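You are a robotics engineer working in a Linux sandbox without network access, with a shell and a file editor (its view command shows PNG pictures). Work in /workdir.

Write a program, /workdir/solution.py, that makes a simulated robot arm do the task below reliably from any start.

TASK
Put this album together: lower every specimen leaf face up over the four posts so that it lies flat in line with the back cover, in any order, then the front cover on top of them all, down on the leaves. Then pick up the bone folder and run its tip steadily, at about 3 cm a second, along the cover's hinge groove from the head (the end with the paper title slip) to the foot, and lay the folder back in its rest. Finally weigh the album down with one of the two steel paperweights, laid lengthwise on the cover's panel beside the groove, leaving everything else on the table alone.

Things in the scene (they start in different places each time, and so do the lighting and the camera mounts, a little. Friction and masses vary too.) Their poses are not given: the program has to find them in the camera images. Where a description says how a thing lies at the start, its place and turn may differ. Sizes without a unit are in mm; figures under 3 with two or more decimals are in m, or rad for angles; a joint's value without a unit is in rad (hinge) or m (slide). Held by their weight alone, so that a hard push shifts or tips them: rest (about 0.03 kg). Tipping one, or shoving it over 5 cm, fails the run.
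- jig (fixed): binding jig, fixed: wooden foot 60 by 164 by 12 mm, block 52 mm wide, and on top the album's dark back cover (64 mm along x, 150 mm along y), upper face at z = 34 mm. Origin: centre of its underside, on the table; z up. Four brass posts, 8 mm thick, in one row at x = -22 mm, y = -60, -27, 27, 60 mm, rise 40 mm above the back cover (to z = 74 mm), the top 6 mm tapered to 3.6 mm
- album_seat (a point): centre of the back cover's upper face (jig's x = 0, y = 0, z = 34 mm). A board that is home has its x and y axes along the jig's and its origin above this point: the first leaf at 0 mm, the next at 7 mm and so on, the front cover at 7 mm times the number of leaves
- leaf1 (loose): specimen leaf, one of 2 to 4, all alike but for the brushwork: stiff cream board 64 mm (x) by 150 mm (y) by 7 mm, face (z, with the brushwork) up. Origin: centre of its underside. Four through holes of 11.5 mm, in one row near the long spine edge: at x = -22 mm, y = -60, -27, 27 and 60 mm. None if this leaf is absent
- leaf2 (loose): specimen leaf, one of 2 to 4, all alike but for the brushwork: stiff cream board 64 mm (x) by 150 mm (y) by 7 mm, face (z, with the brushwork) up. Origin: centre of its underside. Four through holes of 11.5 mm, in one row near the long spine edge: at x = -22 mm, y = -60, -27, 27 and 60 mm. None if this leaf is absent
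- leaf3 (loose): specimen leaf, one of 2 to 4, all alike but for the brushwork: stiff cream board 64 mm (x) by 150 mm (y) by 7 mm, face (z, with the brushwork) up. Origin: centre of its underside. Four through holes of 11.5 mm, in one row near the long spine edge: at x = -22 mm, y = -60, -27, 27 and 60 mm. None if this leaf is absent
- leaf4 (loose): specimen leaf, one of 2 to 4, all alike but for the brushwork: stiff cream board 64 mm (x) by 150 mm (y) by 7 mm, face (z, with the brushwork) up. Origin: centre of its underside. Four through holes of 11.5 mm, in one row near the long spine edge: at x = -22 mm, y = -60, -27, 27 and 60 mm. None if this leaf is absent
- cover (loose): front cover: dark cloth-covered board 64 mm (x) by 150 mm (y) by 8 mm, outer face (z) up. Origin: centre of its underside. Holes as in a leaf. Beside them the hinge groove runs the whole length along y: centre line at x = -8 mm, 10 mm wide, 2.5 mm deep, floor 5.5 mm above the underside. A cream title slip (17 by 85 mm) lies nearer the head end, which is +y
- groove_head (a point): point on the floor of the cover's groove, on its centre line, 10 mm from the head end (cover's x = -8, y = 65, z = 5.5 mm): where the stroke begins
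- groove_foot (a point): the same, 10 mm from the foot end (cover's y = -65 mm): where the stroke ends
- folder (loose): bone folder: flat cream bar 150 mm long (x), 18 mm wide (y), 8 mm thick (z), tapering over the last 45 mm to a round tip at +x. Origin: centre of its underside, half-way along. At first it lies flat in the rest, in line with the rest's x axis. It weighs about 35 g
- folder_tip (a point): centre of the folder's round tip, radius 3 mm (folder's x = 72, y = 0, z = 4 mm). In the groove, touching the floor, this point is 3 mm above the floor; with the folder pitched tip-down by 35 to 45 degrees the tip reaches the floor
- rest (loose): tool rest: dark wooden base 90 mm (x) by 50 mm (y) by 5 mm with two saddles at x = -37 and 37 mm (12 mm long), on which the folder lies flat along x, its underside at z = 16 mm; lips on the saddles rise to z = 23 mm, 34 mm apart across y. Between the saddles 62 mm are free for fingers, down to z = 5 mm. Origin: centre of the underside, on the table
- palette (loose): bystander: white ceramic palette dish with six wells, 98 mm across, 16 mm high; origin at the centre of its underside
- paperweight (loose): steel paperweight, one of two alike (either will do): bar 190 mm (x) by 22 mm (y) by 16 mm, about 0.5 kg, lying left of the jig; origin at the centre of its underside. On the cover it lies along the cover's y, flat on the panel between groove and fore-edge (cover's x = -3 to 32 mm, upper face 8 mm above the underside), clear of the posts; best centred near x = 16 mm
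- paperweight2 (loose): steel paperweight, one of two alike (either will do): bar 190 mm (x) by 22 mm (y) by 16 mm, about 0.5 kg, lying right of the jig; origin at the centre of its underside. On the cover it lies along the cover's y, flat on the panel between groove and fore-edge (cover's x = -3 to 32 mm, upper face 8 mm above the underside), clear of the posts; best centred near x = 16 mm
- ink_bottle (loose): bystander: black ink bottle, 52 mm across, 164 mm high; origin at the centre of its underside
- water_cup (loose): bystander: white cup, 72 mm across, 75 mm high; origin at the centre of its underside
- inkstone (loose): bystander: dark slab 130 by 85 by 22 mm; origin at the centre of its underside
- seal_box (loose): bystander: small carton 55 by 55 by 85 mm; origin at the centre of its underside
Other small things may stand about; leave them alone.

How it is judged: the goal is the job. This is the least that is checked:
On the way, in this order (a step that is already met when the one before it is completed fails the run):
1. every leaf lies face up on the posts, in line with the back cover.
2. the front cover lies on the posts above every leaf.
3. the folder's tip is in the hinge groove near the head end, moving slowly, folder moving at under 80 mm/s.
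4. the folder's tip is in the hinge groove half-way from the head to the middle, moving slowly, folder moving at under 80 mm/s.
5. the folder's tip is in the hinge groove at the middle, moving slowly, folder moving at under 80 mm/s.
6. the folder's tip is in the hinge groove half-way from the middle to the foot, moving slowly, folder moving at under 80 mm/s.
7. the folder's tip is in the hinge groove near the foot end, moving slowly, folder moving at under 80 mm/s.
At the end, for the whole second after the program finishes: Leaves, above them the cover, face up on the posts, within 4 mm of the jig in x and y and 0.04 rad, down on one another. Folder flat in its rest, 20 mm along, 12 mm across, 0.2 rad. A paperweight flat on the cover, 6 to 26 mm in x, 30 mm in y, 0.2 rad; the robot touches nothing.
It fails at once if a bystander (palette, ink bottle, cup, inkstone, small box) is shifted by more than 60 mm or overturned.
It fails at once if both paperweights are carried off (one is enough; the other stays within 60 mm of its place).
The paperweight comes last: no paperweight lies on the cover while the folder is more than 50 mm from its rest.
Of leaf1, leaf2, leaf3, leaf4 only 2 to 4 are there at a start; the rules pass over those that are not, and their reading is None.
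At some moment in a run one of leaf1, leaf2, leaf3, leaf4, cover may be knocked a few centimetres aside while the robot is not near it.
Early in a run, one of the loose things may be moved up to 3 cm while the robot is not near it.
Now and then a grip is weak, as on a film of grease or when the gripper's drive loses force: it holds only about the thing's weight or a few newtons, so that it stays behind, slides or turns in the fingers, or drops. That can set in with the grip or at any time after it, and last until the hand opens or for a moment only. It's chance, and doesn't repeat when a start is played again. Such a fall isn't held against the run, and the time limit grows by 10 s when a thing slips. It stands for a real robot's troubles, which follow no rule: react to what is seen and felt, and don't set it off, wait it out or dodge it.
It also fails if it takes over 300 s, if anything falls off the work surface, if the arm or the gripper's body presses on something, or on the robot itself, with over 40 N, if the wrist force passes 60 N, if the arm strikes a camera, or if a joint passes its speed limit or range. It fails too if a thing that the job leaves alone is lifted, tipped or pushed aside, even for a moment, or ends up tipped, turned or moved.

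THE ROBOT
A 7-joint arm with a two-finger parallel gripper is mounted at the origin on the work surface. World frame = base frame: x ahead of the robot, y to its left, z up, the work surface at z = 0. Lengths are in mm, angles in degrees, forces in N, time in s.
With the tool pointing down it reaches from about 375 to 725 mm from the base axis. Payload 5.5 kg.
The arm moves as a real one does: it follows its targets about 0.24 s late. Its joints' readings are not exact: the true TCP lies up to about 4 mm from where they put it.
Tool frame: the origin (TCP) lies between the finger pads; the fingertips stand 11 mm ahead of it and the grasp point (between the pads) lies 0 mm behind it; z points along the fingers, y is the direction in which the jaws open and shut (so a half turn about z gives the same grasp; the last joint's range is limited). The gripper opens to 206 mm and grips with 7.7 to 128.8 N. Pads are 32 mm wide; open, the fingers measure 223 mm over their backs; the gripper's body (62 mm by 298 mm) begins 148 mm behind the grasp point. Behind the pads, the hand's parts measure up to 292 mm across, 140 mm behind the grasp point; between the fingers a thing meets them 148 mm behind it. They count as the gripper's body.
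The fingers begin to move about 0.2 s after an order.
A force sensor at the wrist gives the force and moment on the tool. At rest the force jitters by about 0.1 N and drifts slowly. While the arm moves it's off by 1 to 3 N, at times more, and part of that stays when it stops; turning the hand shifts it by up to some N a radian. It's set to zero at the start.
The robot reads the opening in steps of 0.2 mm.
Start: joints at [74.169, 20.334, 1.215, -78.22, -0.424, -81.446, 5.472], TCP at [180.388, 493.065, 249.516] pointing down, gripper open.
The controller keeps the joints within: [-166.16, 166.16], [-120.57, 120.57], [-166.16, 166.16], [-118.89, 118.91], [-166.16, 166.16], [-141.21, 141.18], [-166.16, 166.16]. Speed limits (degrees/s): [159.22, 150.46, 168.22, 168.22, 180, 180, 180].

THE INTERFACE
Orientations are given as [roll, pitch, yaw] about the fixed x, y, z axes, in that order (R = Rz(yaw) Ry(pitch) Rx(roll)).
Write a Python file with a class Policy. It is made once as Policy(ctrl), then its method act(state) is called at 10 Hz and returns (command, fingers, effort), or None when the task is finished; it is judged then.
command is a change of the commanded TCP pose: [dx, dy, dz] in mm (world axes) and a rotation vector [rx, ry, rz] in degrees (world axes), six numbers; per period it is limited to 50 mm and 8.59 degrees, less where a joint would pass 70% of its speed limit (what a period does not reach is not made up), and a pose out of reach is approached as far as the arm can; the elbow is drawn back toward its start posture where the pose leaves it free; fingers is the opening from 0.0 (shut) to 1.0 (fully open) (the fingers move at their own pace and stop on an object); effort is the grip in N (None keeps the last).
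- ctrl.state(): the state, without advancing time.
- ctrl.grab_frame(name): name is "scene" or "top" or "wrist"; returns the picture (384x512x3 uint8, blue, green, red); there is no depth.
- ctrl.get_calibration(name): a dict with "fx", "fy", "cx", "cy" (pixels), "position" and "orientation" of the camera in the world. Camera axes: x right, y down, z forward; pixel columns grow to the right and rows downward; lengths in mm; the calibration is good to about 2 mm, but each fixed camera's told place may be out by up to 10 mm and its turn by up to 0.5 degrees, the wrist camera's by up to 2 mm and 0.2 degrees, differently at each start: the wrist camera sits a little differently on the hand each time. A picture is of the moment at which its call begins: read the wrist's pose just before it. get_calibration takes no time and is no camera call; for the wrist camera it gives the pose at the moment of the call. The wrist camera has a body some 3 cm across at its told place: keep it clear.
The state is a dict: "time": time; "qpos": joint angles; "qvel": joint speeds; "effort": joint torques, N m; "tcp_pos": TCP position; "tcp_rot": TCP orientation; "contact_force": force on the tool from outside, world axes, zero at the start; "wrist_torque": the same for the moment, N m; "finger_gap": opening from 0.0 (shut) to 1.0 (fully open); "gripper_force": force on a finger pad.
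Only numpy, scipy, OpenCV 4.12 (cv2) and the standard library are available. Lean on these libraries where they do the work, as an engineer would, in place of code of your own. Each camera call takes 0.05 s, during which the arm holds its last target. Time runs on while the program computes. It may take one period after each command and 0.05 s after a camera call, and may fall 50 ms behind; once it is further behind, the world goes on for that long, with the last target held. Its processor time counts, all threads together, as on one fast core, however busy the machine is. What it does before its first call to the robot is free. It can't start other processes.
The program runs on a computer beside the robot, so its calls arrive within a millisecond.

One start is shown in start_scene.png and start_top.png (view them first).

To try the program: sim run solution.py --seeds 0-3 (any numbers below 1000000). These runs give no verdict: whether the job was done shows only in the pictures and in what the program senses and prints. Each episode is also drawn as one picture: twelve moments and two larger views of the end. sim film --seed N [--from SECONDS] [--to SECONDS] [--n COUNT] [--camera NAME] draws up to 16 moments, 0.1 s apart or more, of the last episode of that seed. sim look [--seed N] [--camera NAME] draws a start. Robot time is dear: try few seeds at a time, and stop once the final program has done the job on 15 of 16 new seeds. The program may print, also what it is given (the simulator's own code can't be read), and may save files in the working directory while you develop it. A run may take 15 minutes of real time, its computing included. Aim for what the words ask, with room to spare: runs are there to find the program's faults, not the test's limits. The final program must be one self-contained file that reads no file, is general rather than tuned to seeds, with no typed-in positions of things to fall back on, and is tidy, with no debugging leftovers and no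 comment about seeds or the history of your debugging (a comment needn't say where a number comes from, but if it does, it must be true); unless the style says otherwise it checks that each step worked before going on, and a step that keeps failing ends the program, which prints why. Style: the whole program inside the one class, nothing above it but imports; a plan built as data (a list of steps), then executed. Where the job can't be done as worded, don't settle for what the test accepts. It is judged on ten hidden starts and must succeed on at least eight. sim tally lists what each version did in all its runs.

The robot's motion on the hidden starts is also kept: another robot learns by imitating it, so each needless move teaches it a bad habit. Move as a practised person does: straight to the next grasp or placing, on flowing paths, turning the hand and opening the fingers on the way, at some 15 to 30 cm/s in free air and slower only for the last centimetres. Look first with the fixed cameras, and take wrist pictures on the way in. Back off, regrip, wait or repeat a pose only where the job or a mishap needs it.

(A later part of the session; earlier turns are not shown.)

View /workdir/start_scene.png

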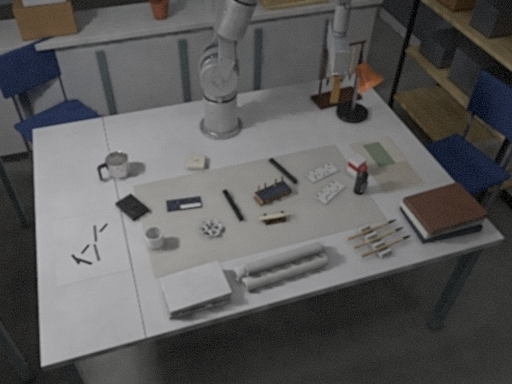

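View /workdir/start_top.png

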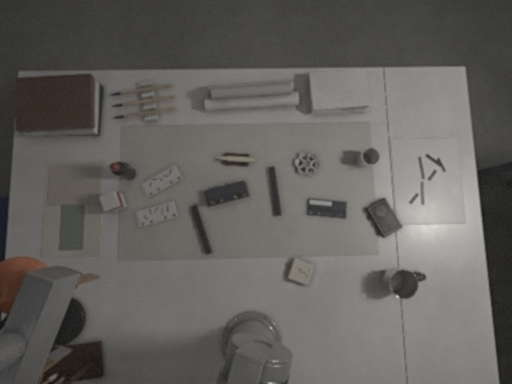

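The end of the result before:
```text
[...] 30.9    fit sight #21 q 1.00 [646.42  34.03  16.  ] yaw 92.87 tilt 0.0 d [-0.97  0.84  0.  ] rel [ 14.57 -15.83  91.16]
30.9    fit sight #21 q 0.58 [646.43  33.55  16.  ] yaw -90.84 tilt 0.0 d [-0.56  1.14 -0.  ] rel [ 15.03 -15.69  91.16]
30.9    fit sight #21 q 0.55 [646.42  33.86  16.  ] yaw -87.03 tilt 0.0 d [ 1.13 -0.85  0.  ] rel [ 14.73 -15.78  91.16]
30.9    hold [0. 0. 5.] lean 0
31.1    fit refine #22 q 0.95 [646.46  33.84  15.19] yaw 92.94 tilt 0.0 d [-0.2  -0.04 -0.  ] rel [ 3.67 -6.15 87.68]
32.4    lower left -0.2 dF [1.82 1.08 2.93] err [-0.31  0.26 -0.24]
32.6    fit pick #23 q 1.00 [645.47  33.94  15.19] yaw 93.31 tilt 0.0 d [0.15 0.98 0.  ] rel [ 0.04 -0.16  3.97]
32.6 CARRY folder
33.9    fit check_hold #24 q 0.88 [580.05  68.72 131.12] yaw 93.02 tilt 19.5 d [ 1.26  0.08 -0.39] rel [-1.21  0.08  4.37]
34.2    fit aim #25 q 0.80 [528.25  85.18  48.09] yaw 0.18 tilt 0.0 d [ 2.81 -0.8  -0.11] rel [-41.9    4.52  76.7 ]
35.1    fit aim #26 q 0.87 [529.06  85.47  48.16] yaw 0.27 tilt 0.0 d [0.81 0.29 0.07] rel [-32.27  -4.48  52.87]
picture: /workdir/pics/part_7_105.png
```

```bash
cd /workdir && awk 'length>115{print FNR": "length}' solution.py; md5sum solution.py; sim run solution.py --seeds 200-203 | grep -v drawn
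```

```text
cf17f9eaa7d861d3837619f25d5b90d1  solution.py
seed 200: ran (59.78 s, 0.48 s of it while the program computed)
  peaks (forces smoothed over 0.04 s; joint_speed as a share of its limit): {'wrist_N': 20.24, 'joint_speed': 0.47}
  printed:
    58.5 s: album of 3 leaves finished
seed 201: ran (70.67 s, 0.47 s of it while the program computed)
  peaks (forces smoothed over 0.04 s; joint_speed as a share of its limit): {'wrist_N': 19.11, 'joint_speed': 0.5}
  printed:
    47.1 s: crease folder: it slipped out of the fingers
    69.4 s: album of 4 leaves finished
seed 202: ran (66.45 s, 0.55 s of it while the program computed)
  peaks (forces smoothed over 0.04 s; joint_speed as a share of its limit): {'wrist_N': 20.46, 'joint_speed': 0.43}
  printed:
    25.1 s: thread leaf: it slipped out of the fingers
    65.2 s: album of 3 leaves finished
seed 203: ran (52.74 s, 0.49 s of it while the program computed)
  peaks (forces smoothed over 0.04 s; joint_speed as a share of its limit): {'wrist_N': 17.12, 'joint_speed': 0.43}
  printed:
    51.4 s: album of 2 leaves finished
4 run
```

```bash
cd /workdir && sim run solution.py --seeds 204-207 | grep -v drawn; cat > ends.py <<'E'
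import cv2,glob,sys,os,numpy as np
ims=[]
for s in sys.argv[1:]:
    im=cv2.imread(max(glob.glob('pics/film_*_%s.png'%s),key=os.path.getmtime))[675:]
    cv2.putText(im,s,(200,30),0,1,(0,0,255),2); ims.append(cv2.resize(im,None,fx=.8,fy=.8,interpolation=cv2.INTER_AREA))
cv2.imwrite('m.png',np.vstack([np.hstack(ims[i:i+2]) for i in range(0,len(ims),2)]))
E
python3 ends.py 200 201 202 203 204 205 206 207
```

View /workdir/m.png

```text
seed 204: ran (53.56 s, 0.51 s of it while the program computed)
  peaks (forces smoothed over 0.04 s; joint_speed as a share of its limit): {'wrist_N': 16.57, 'joint_speed': 0.45}
  printed:
    52.3 s: album of 2 leaves finished
seed 205: ran (56.04 s, 0.49 s of it while the program computed)
  peaks (forces smoothed over 0.04 s; joint_speed as a share of its limit): {'wrist_N': 16.79, 'joint_speed': 0.36}
  printed:
    31.9 s: crease folder: it slipped out of the fingers
    54.7 s: album of 2 leaves finished
seed 206: ran (60.18 s, 0.48 s of it while the program computed)
  peaks (forces smoothed over 0.04 s; joint_speed as a share of its limit): {'wrist_N': 18.03, 'joint_speed': 0.46}
  printed:
    15.8 s: thread leaf: it slipped out of the fingers
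    18.6 s: thread leaf: it slipped out of the fingers
    58.9 s: album of 2 leaves finished
seed 207: ran (54.08 s, 0.48 s of it while the program computed)
  peaks (forces smoothed over 0.04 s; joint_speed as a share of its limit): {'wrist_N': 21.99, 'joint_speed': 0.43}
  printed:
    52.8 s: album of 2 leaves finished
4 run
```

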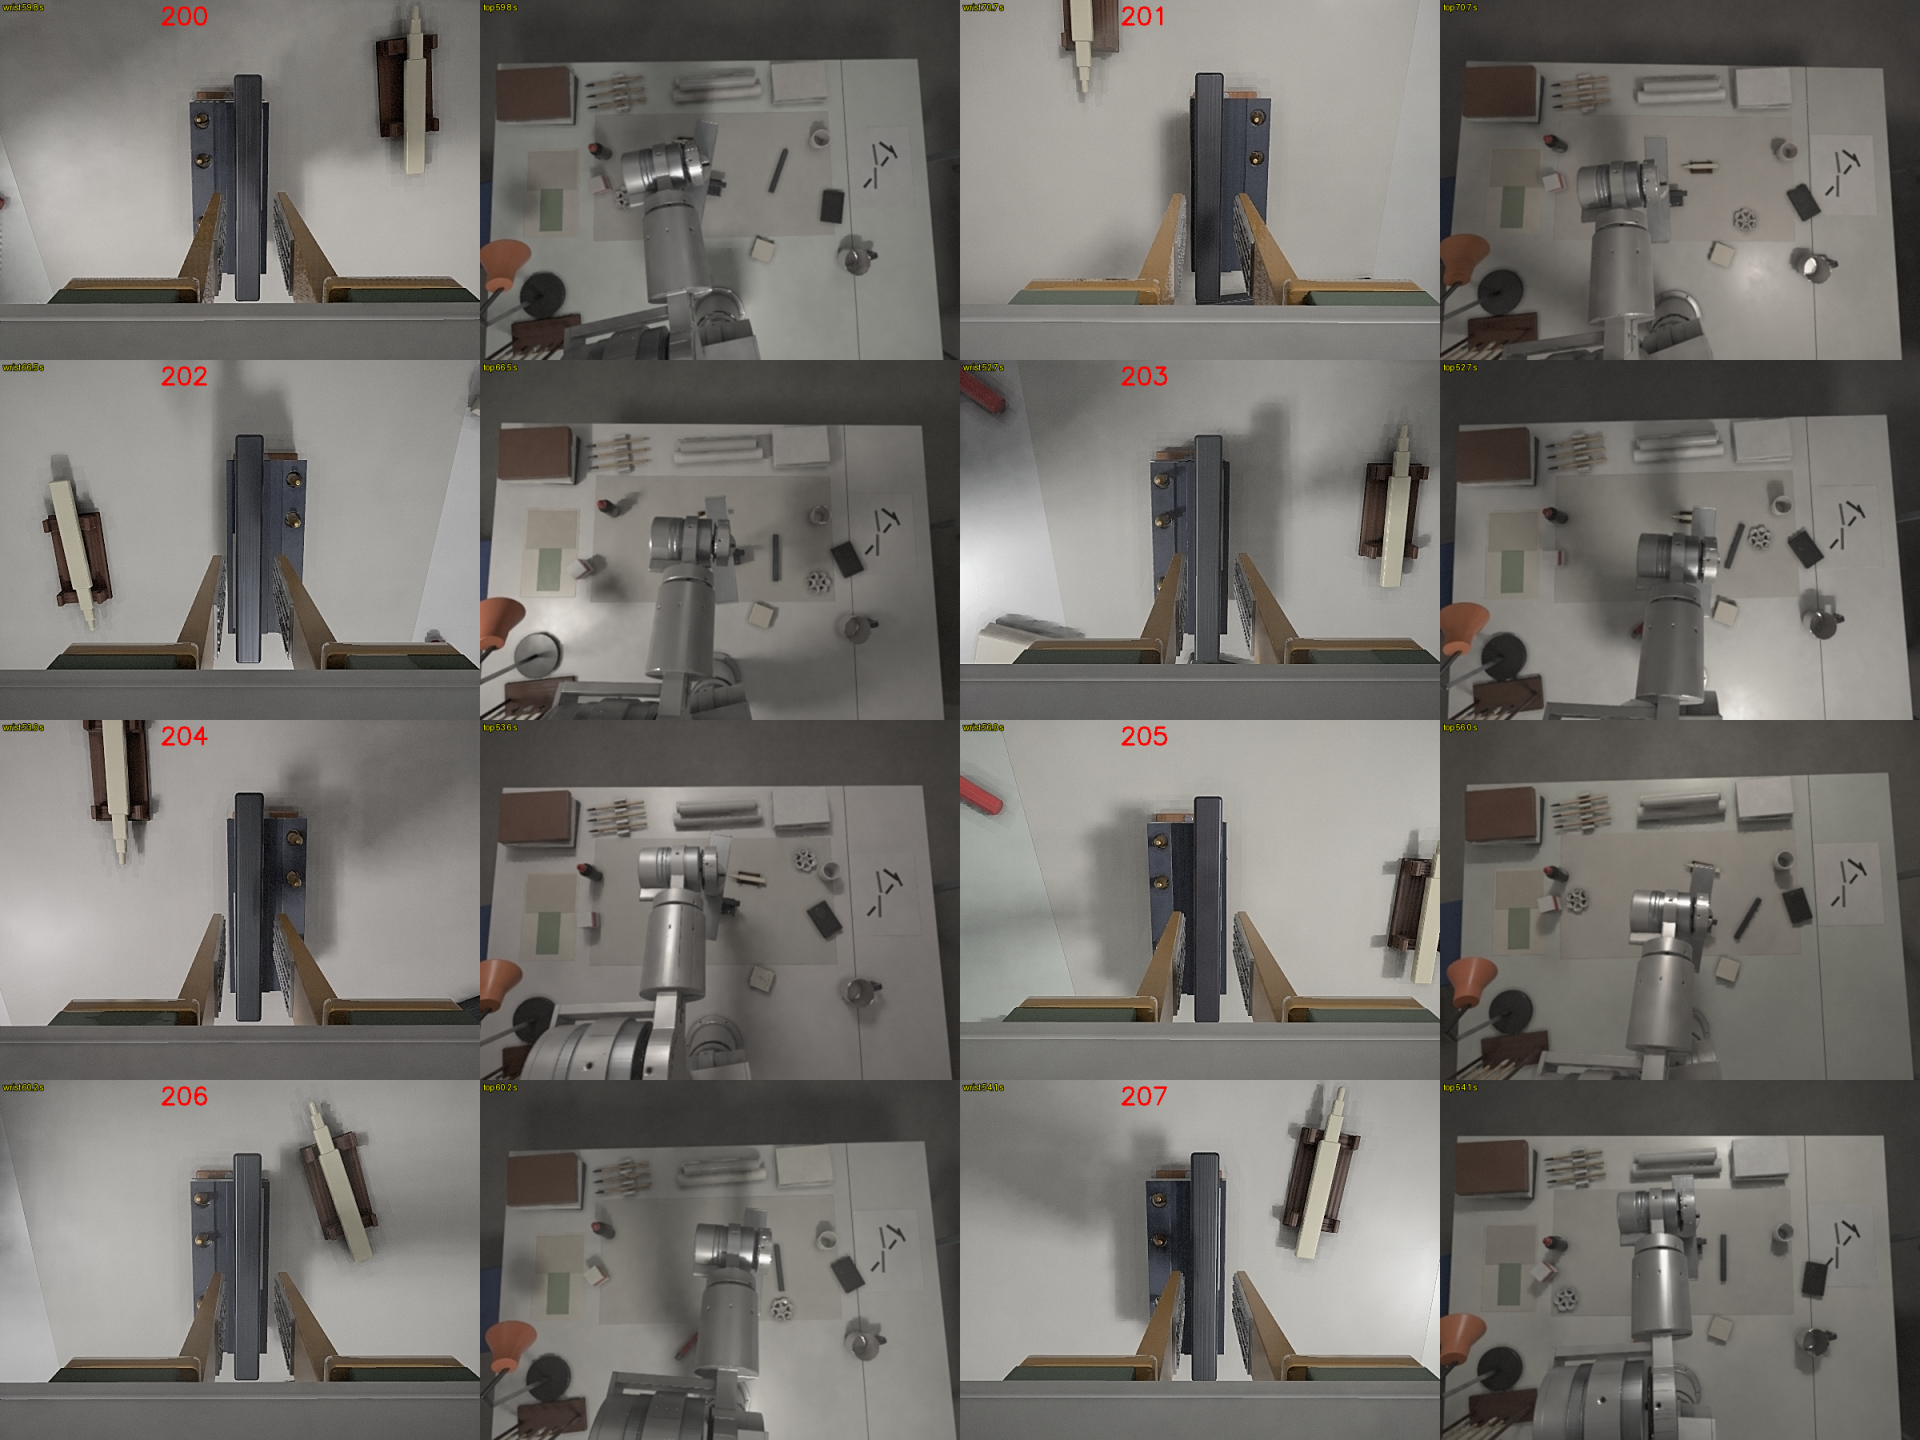

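```bash
cd /workdir && sim run solution.py --seeds 208-211 | grep -v drawn
```

```text
seed 208: ran (61.95 s, 0.5 s of it while the program computed)
  peaks (forces smoothed over 0.04 s; joint_speed as a share of its limit): {'wrist_N': 20.09, 'joint_speed': 0.43}
  printed:
    53.5 s: weigh_down weight: it slipped out of the fingers
    60.6 s: album of 3 leaves finished
seed 209: ran (51.2 s, 0.5 s of it while the program computed)
  peaks (forces smoothed over 0.04 s; joint_speed as a share of its limit): {'wrist_N': 16.72, 'joint_speed': 0.39}
  printed:
    49.9 s: album of 2 leaves finished
seed 210: ran (53.14 s, 0.49 s of it while the program computed)
  peaks (forces smoothed over 0.04 s; joint_speed as a share of its limit): {'wrist_N': 19.09, 'joint_speed': 0.45}
  printed:
    51.8 s: album of 2 leaves finished
seed 211: ran (66.06 s, 0.51 s of it while the program computed)
  peaks (forces smoothed over 0.04 s; joint_speed as a share of its limit): {'wrist_N': 26.57, 'joint_speed': 0.5}
  printed:
    6.5 s: thread leaf: it slipped out of the fingers
    34.0 s: thread cover: it slipped out of the fingers
    64.8 s: album of 3 leaves finished
4 run
```

```bash
cd /workdir && sim run solution.py --seeds 212-215 | grep -v drawn; python3 ends.py 208 209 210 211 212 213 214 215; sim tally | tail -3; md5sum solution.py
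```

View /workdir/m.png

```text
seed 212: ran (59.78 s, 0.47 s of it while the program computed)
  peaks (forces smoothed over 0.04 s; joint_speed as a share of its limit): {'wrist_N': 19.87, 'joint_speed': 0.54}
  printed:
    58.5 s: album of 3 leaves finished
seed 213: ran (65.53 s, 0.48 s of it while the program computed)
  peaks (forces smoothed over 0.04 s; joint_speed as a share of its limit): {'wrist_N': 17.11, 'joint_speed': 0.37}
  printed:
    64.2 s: album of 4 leaves finished
seed 214: stopped at 31.66 s: the force at the wrist passed 60 N (31.66 s, 0.47 s of it while the program computed)
  peaks (forces smoothed over 0.04 s; joint_speed as a share of its limit): {'wrist_N': 62.59, 'joint_speed': 0.3}
seed 215: ran (52.93 s, 0.47 s of it while the program computed)
  peaks (forces smoothed over 0.04 s; joint_speed as a share of its limit): {'wrist_N': 21.76, 'joint_speed': 0.45}
  printed:
    51.6 s: album of 2 leaves finished
4 run
version 18, dev.py: 2 runs, on seeds 105-106; peak wrist force 27 N, highest fall 0 mm, largest shift of a thing to be left alone 0 mm
version 19, dev.py: 1 runs, on seeds 105; peak wrist force 22 N, highest fall 0 mm, largest shift of a thing to be left alone 0 mm
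version 20, solution.py as it stands: 16 runs, on seeds 200-215; peak wrist force 63 N, highest fall 36 mm, largest shift of a thing to be left alone 0 mm
cf17f9eaa7d861d3837619f25d5b90d1  solution.py
```

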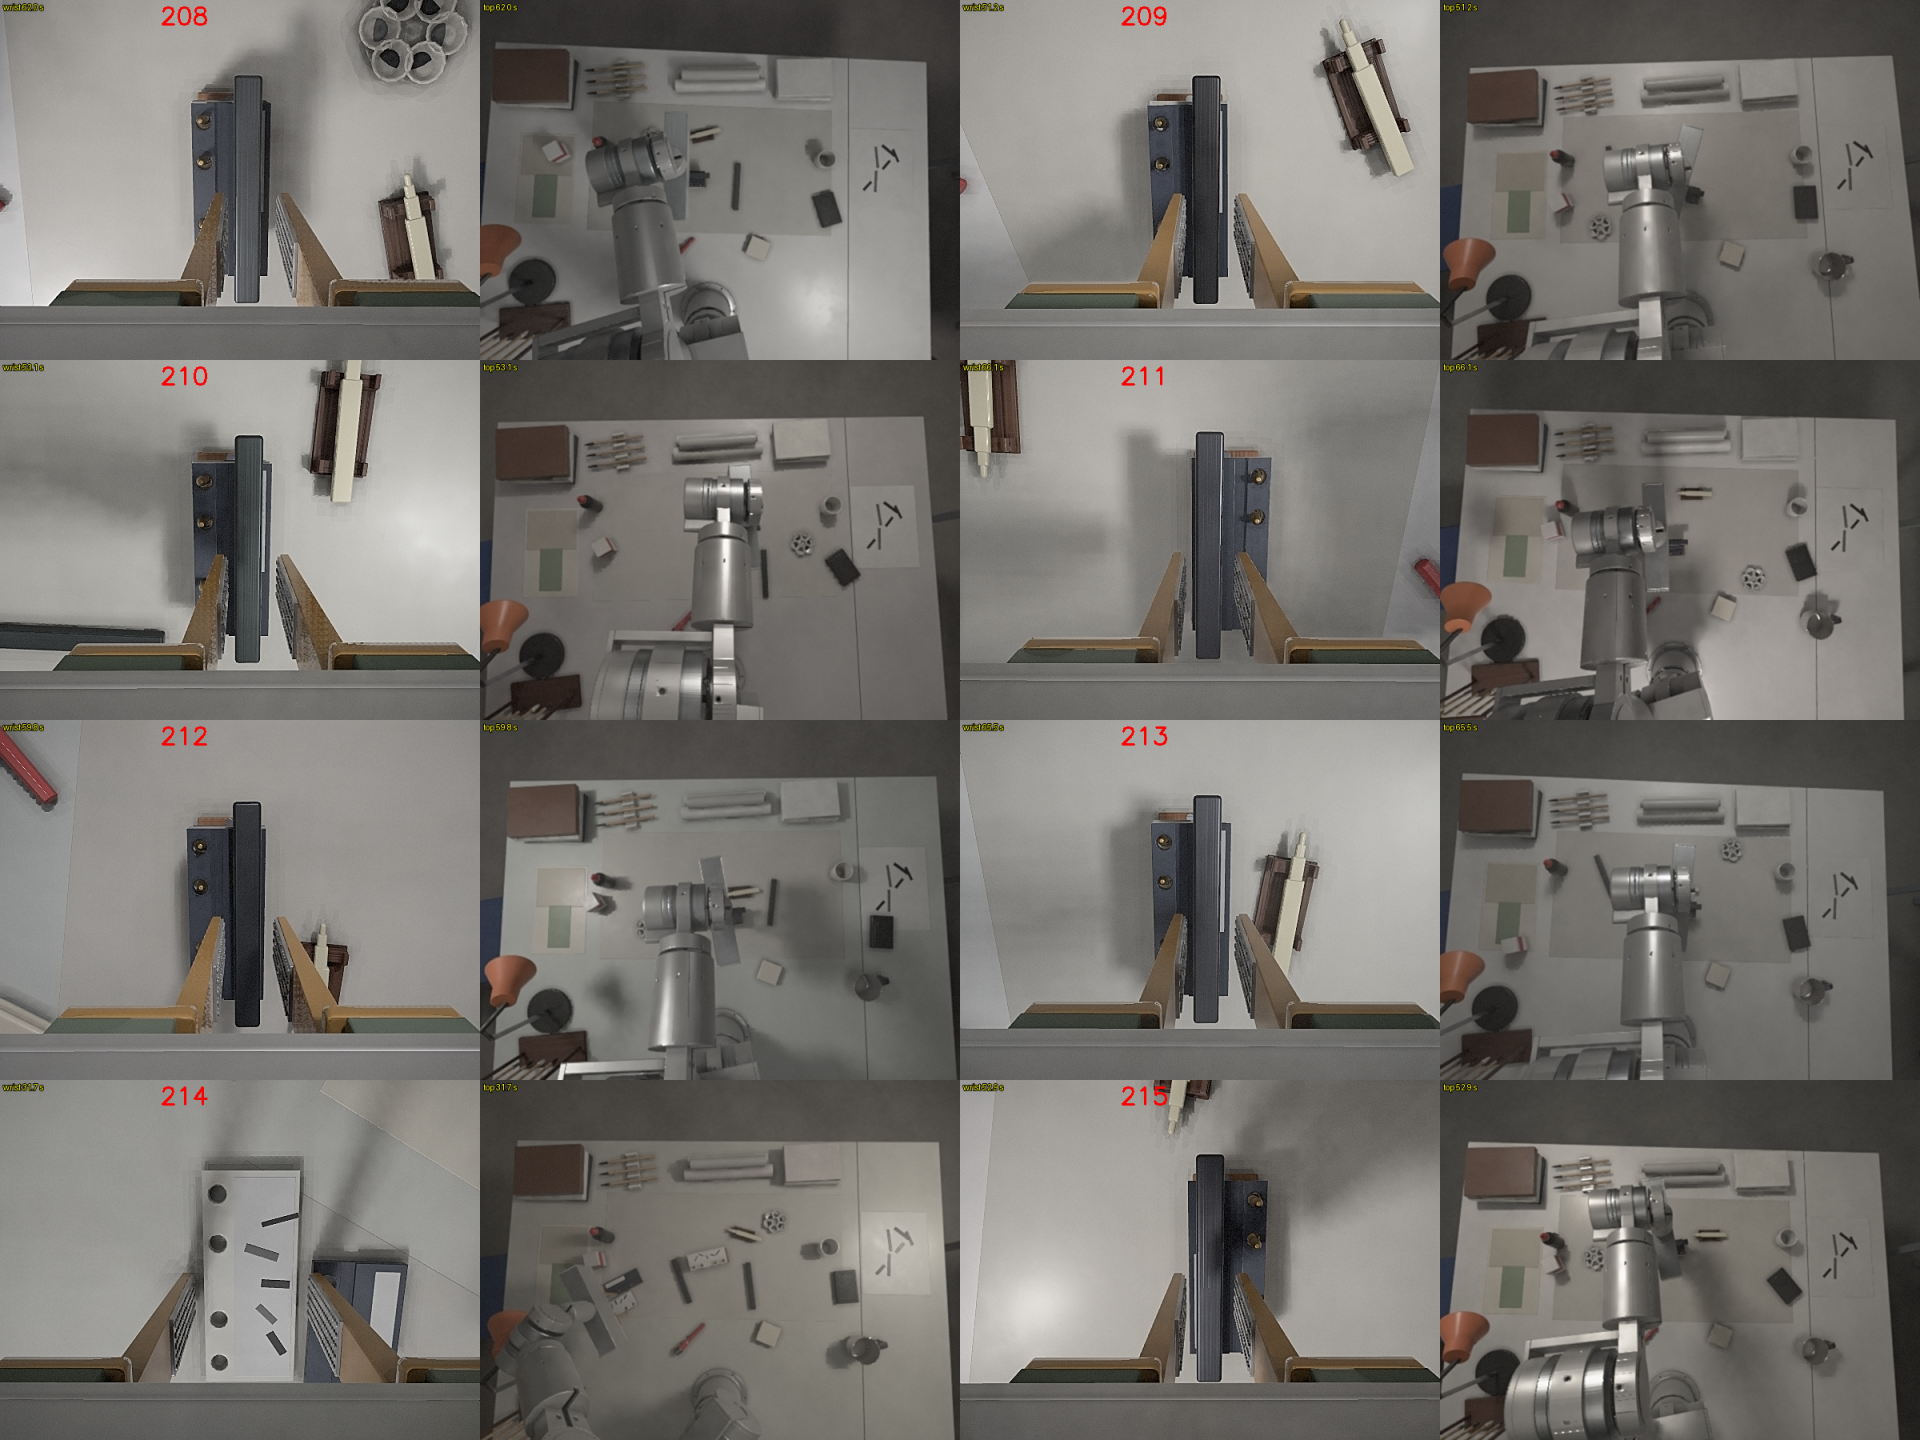

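```bash
cd /workdir && sim film --seed 214 --from 0 --to 31.6 --n 12 --camera top; for s in $(seq 200 215); do sim look --seed $s --camera top; done > looks.txt; cat looks.txt | head -3; python3 - <<'E'
import re,cv2,numpy as np
fs=re.findall(r'/\S+\.png',open('/workdir/looks.txt').read())
ims=[]
for s,f in zip(range(200,216),fs):
    im=cv2.imread(f); h,w=im.shape[:2]; im=cv2.resize(im[int(.22*h):int(.78*h),int(.1*w):int(.9*w)],(490,258),interpolation=cv2.INTER_AREA); im=(im*1.3).clip(0,255).astype('uint8'); cv2.putText(im,str(s),(5,22),0,.7,(0,0,255),2); ims.append(im)
cv2.imwrite('/workdir/m.png',np.vstack([np.hstack(ims[i:i+4]) for i in range(0,16,4)])); print(len(set(fs)))
E
sim film --seed 202 --from 23.5 --to 28 --n 12 --camera wrist; sim film --seed 211 --from 32.5 --to 37 --n 12 --camera wrist
```

View /workdir/m.png

```text
picture: /workdir/pics/part_8_214.png
picture: /workdir/pics/look_107.png
picture: /workdir/pics/look_108.png
picture: /workdir/pics/look_109.png
16
picture: /workdir/pics/part_9_202.png
picture: /workdir/pics/part_10_211.png
```

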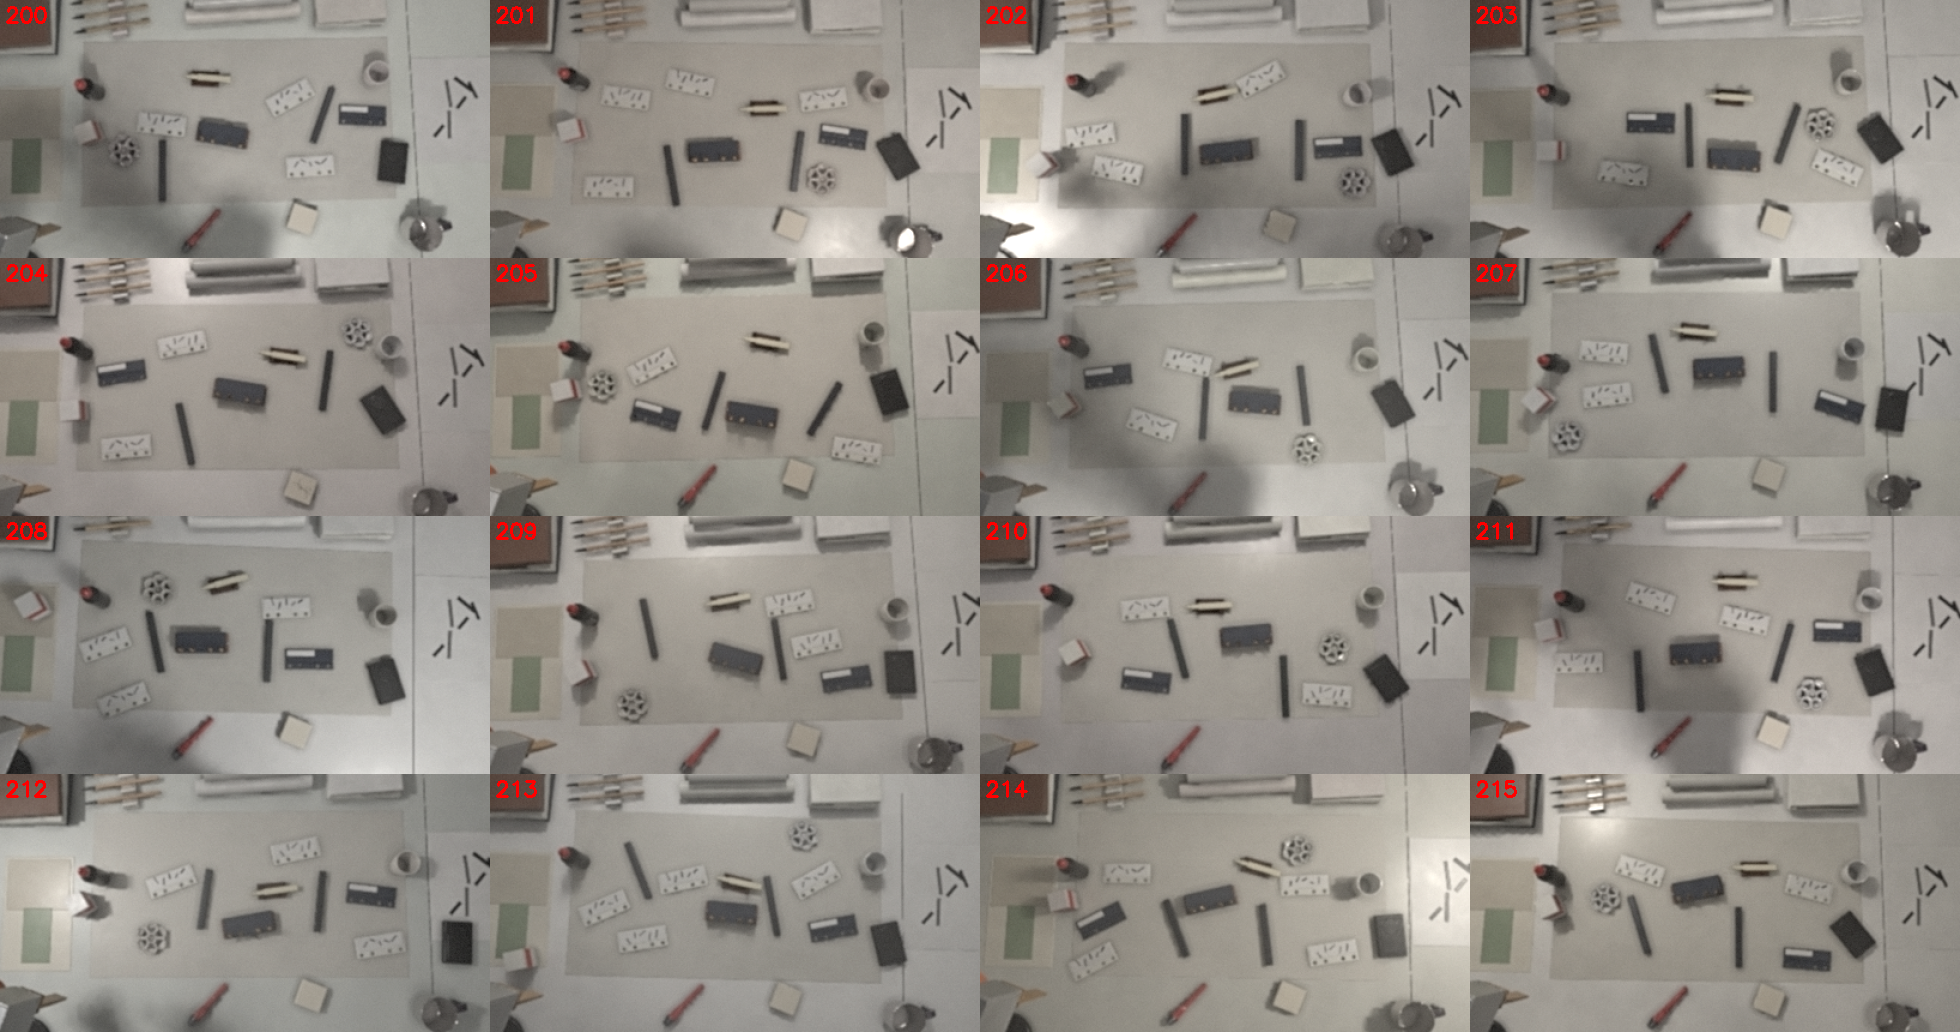

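View /workdir/pics/part_8_214.png

View /workdir/pics/part_9_202.png

```bash
cd /workdir && sed -n 1,80p solution.py; grep -n -i "seed\|debug\|open(" solution.py; sim tally | tail -12
```

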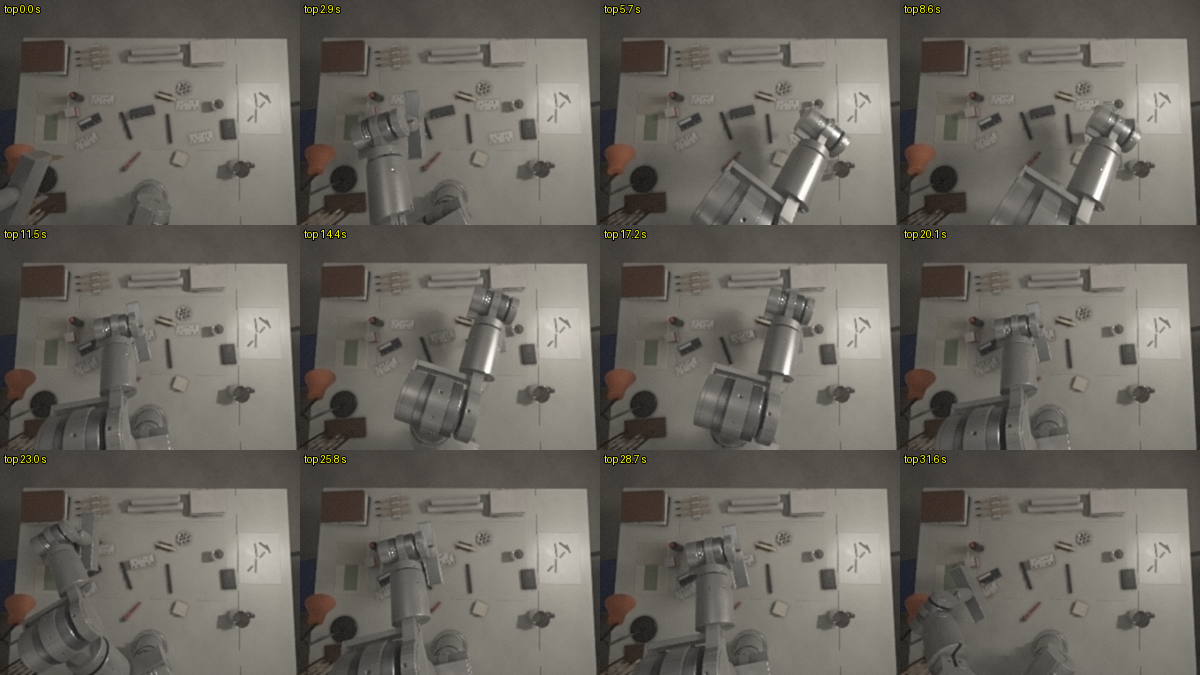

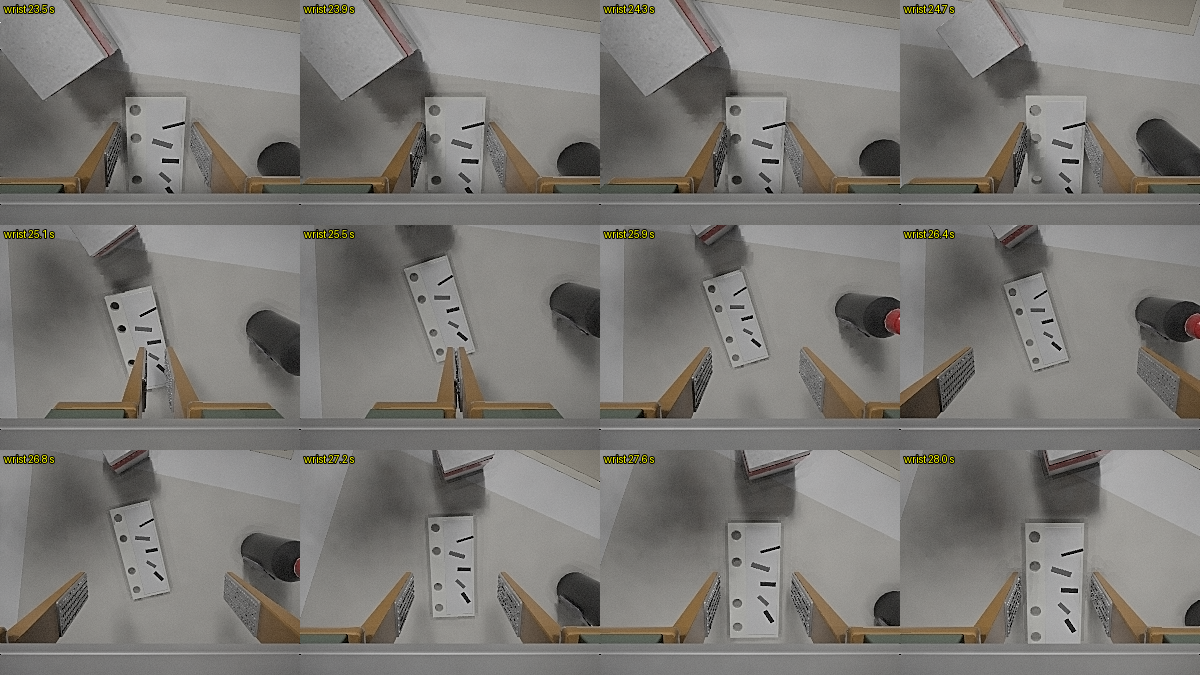

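```text
from types import SimpleNamespace

import cv2
import numpy as np
from scipy import fft
from scipy.spatial.transform import Rotation


class Policy:
    """Binds the album: threads the boards, creases the hinge, weighs it down.

    The top camera gives the layout and the wrist camera refines each pose on
    the way in, both by matching models of the things' edges. Motion is a sum
    of overlapping smooth strokes, so a correction blends into a running move.
    Steps are generators that yield once per control period.

    Units are mm, degrees, N and s. A "T" is a 4x4 pose; a hand target is
    [x, y, z, roll, pitch, yaw].
    """

    class Mishap(Exception):
        """A step did not work, but may if it is tried again."""

    class Impasse(Exception):
        """The job cannot go on."""

    # The hand.
    OPENING = 206.0
    FINGERTIP = 11.0
    TABLE = -1.4  # the fingertips' height, by the arm's readings, when they touch the table
    SPEED, ACCELERATION, TURN_RATE = 290.0, 1000.0, 70.0
    WRIST_RANGE = 160.0
    NEAREST, FARTHEST = 380.0, 760.0
    ACROSS, UP, ALL = [0, 1, 3, 4, 5], [2], [0, 1, 2, 3, 4, 5]

    # The things.
    HOLES = (-60.0, -27.0, 27.0, 60.0)
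    SEAT, POST_TOP, LEAF, SADDLE = 34.0, 74.0, 7.0, 16.0
    GROOVE_X, GROOVE_END, GROOVE_FLOOR = -8.0, 65.0, 5.5
    TIP, TIP_RADIUS = (72.0, 0.0, 4.0), 3.0
    BOTTLE_TOP, CAP_RADIUS = 164.0, 17.0
    # size: length, width, height; along: yaw of the length in the thing's frame;
    # bite: fingertips above the underside; shift: how far off centre it may be held.
    KINDS = {
        "leaf": dict(size=(150, 64, 7), along=90, bite=2.0, shift=40, grip=15.0),
        "cover": dict(size=(150, 64, 8), along=90, bite=2.3, shift=40, grip=15.0),
        "folder": dict(size=(150, 18, 8), along=0, bite=2.2, shift=8, grip=70.0),
        "weight": dict(size=(190, 22, 16), along=0, bite=4.0, shift=16, grip=50.0),
    }

    CRUISE = 110.0
    STROKE_SPEED, STROKE_PITCH, STROKE_FORCE = 30.0, 40.0, 7.0
    # The arm is stiff: while a thing stands on something, only a grip that can slip limits the force.
    CLOSING_GRIP, PLACING_GRIP, MOST_FORCE = 10.0, 15.0, 42.0
    TRIES = 6

    # How far a fit may move a pose: x, y, z, and about x, y, z.
    FLAT = (20, 20, 0.05, 0.01, 0.01, 10)
    LEVEL = (20, 20, 10, 0.01, 0.01, 10)
    FREE = (20, 20, 20, 20, 20, 10)

    def __init__(self, ctrl):
        self.ctrl = ctrl
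        self.models = self.edge_models()
        self.state = ctrl.state()
        self.sent = self.target_of(self.tool())
        self.home = self.sent.copy()
        self.command, self.goal, self.moves = self.sent.copy(), self.sent.copy(), []
        self.opening, self.effort = self.OPENING, None
        self.forces, self.easing = [], False
        self.camera_fixes, self.table_heights = [], []
        self.clearance = 0.0  # added to every bite; learnt from touching the table or missing a thing
        self.top_fix = np.zeros(3)
        self.things, self.held = [], None
        self.jig = self.rest = self.bottle = self.groove = None
        self.stacked, self.creased = 0, False
        self.program = self.execute()

    def act(self, state):
        self.state = state
version 9, dev.py: 4 runs, on seeds 30-33; peak wrist force 67 N, highest fall 78 mm, largest shift of a thing to be left alone 0 mm
version 10, dev.py: 4 runs, on seeds 31-32,34-35; peak wrist force 2 N, highest fall 0 mm, largest shift of a thing to be left alone 0 mm
version 11, dev.py: 4 runs, on seeds 31-32,34-35; peak wrist force 95 N, highest fall 67 mm, largest shift of a thing to be left alone 0 mm
version 12, dev.py: 4 runs, on seeds 34-37; peak wrist force 34 N, highest fall 74 mm, largest shift of a thing to be left alone 0 mm
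version 13, solution.py: 4 runs, on seeds 100-103; peak wrist force 31 N, highest fall 1 mm, largest shift of a thing to be left alone 0 mm
version 14, dev.py: 2 runs, on seeds 101-102; peak wrist force 22 N, highest fall 0 mm, largest shift of a thing to be left alone 0 mm
version 15, solution.py: 4 runs, on seeds 104-107; peak wrist force 57 N, highest fall 24 mm, largest shift of a thing to be left alone 0 mm
version 16, dev.py: 2 runs, on seeds 105-106; peak wrist force 61 N, highest fall 24 mm, largest shift of a thing to be left alone 0 mm
version 17, dev.py: 1 runs, on seeds 101; peak wrist force 20 N, highest fall 0 mm, largest shift of a thing to be left alone 0 mm
version 18, dev.py: 2 runs, on seeds 105-106; peak wrist force 27 N, highest fall 0 mm, largest shift of a thing to be left alone 0 mm
version 19, dev.py: 1 runs, on seeds 105; peak wrist force 22 N, highest fall 0 mm, largest shift of a thing to be left alone 0 mm
version 20, solution.py as it stands: 16 runs, on seeds 200-215; peak wrist force 63 N, highest fall 36 mm, largest shift of a thing to be left alone 0 mm
```

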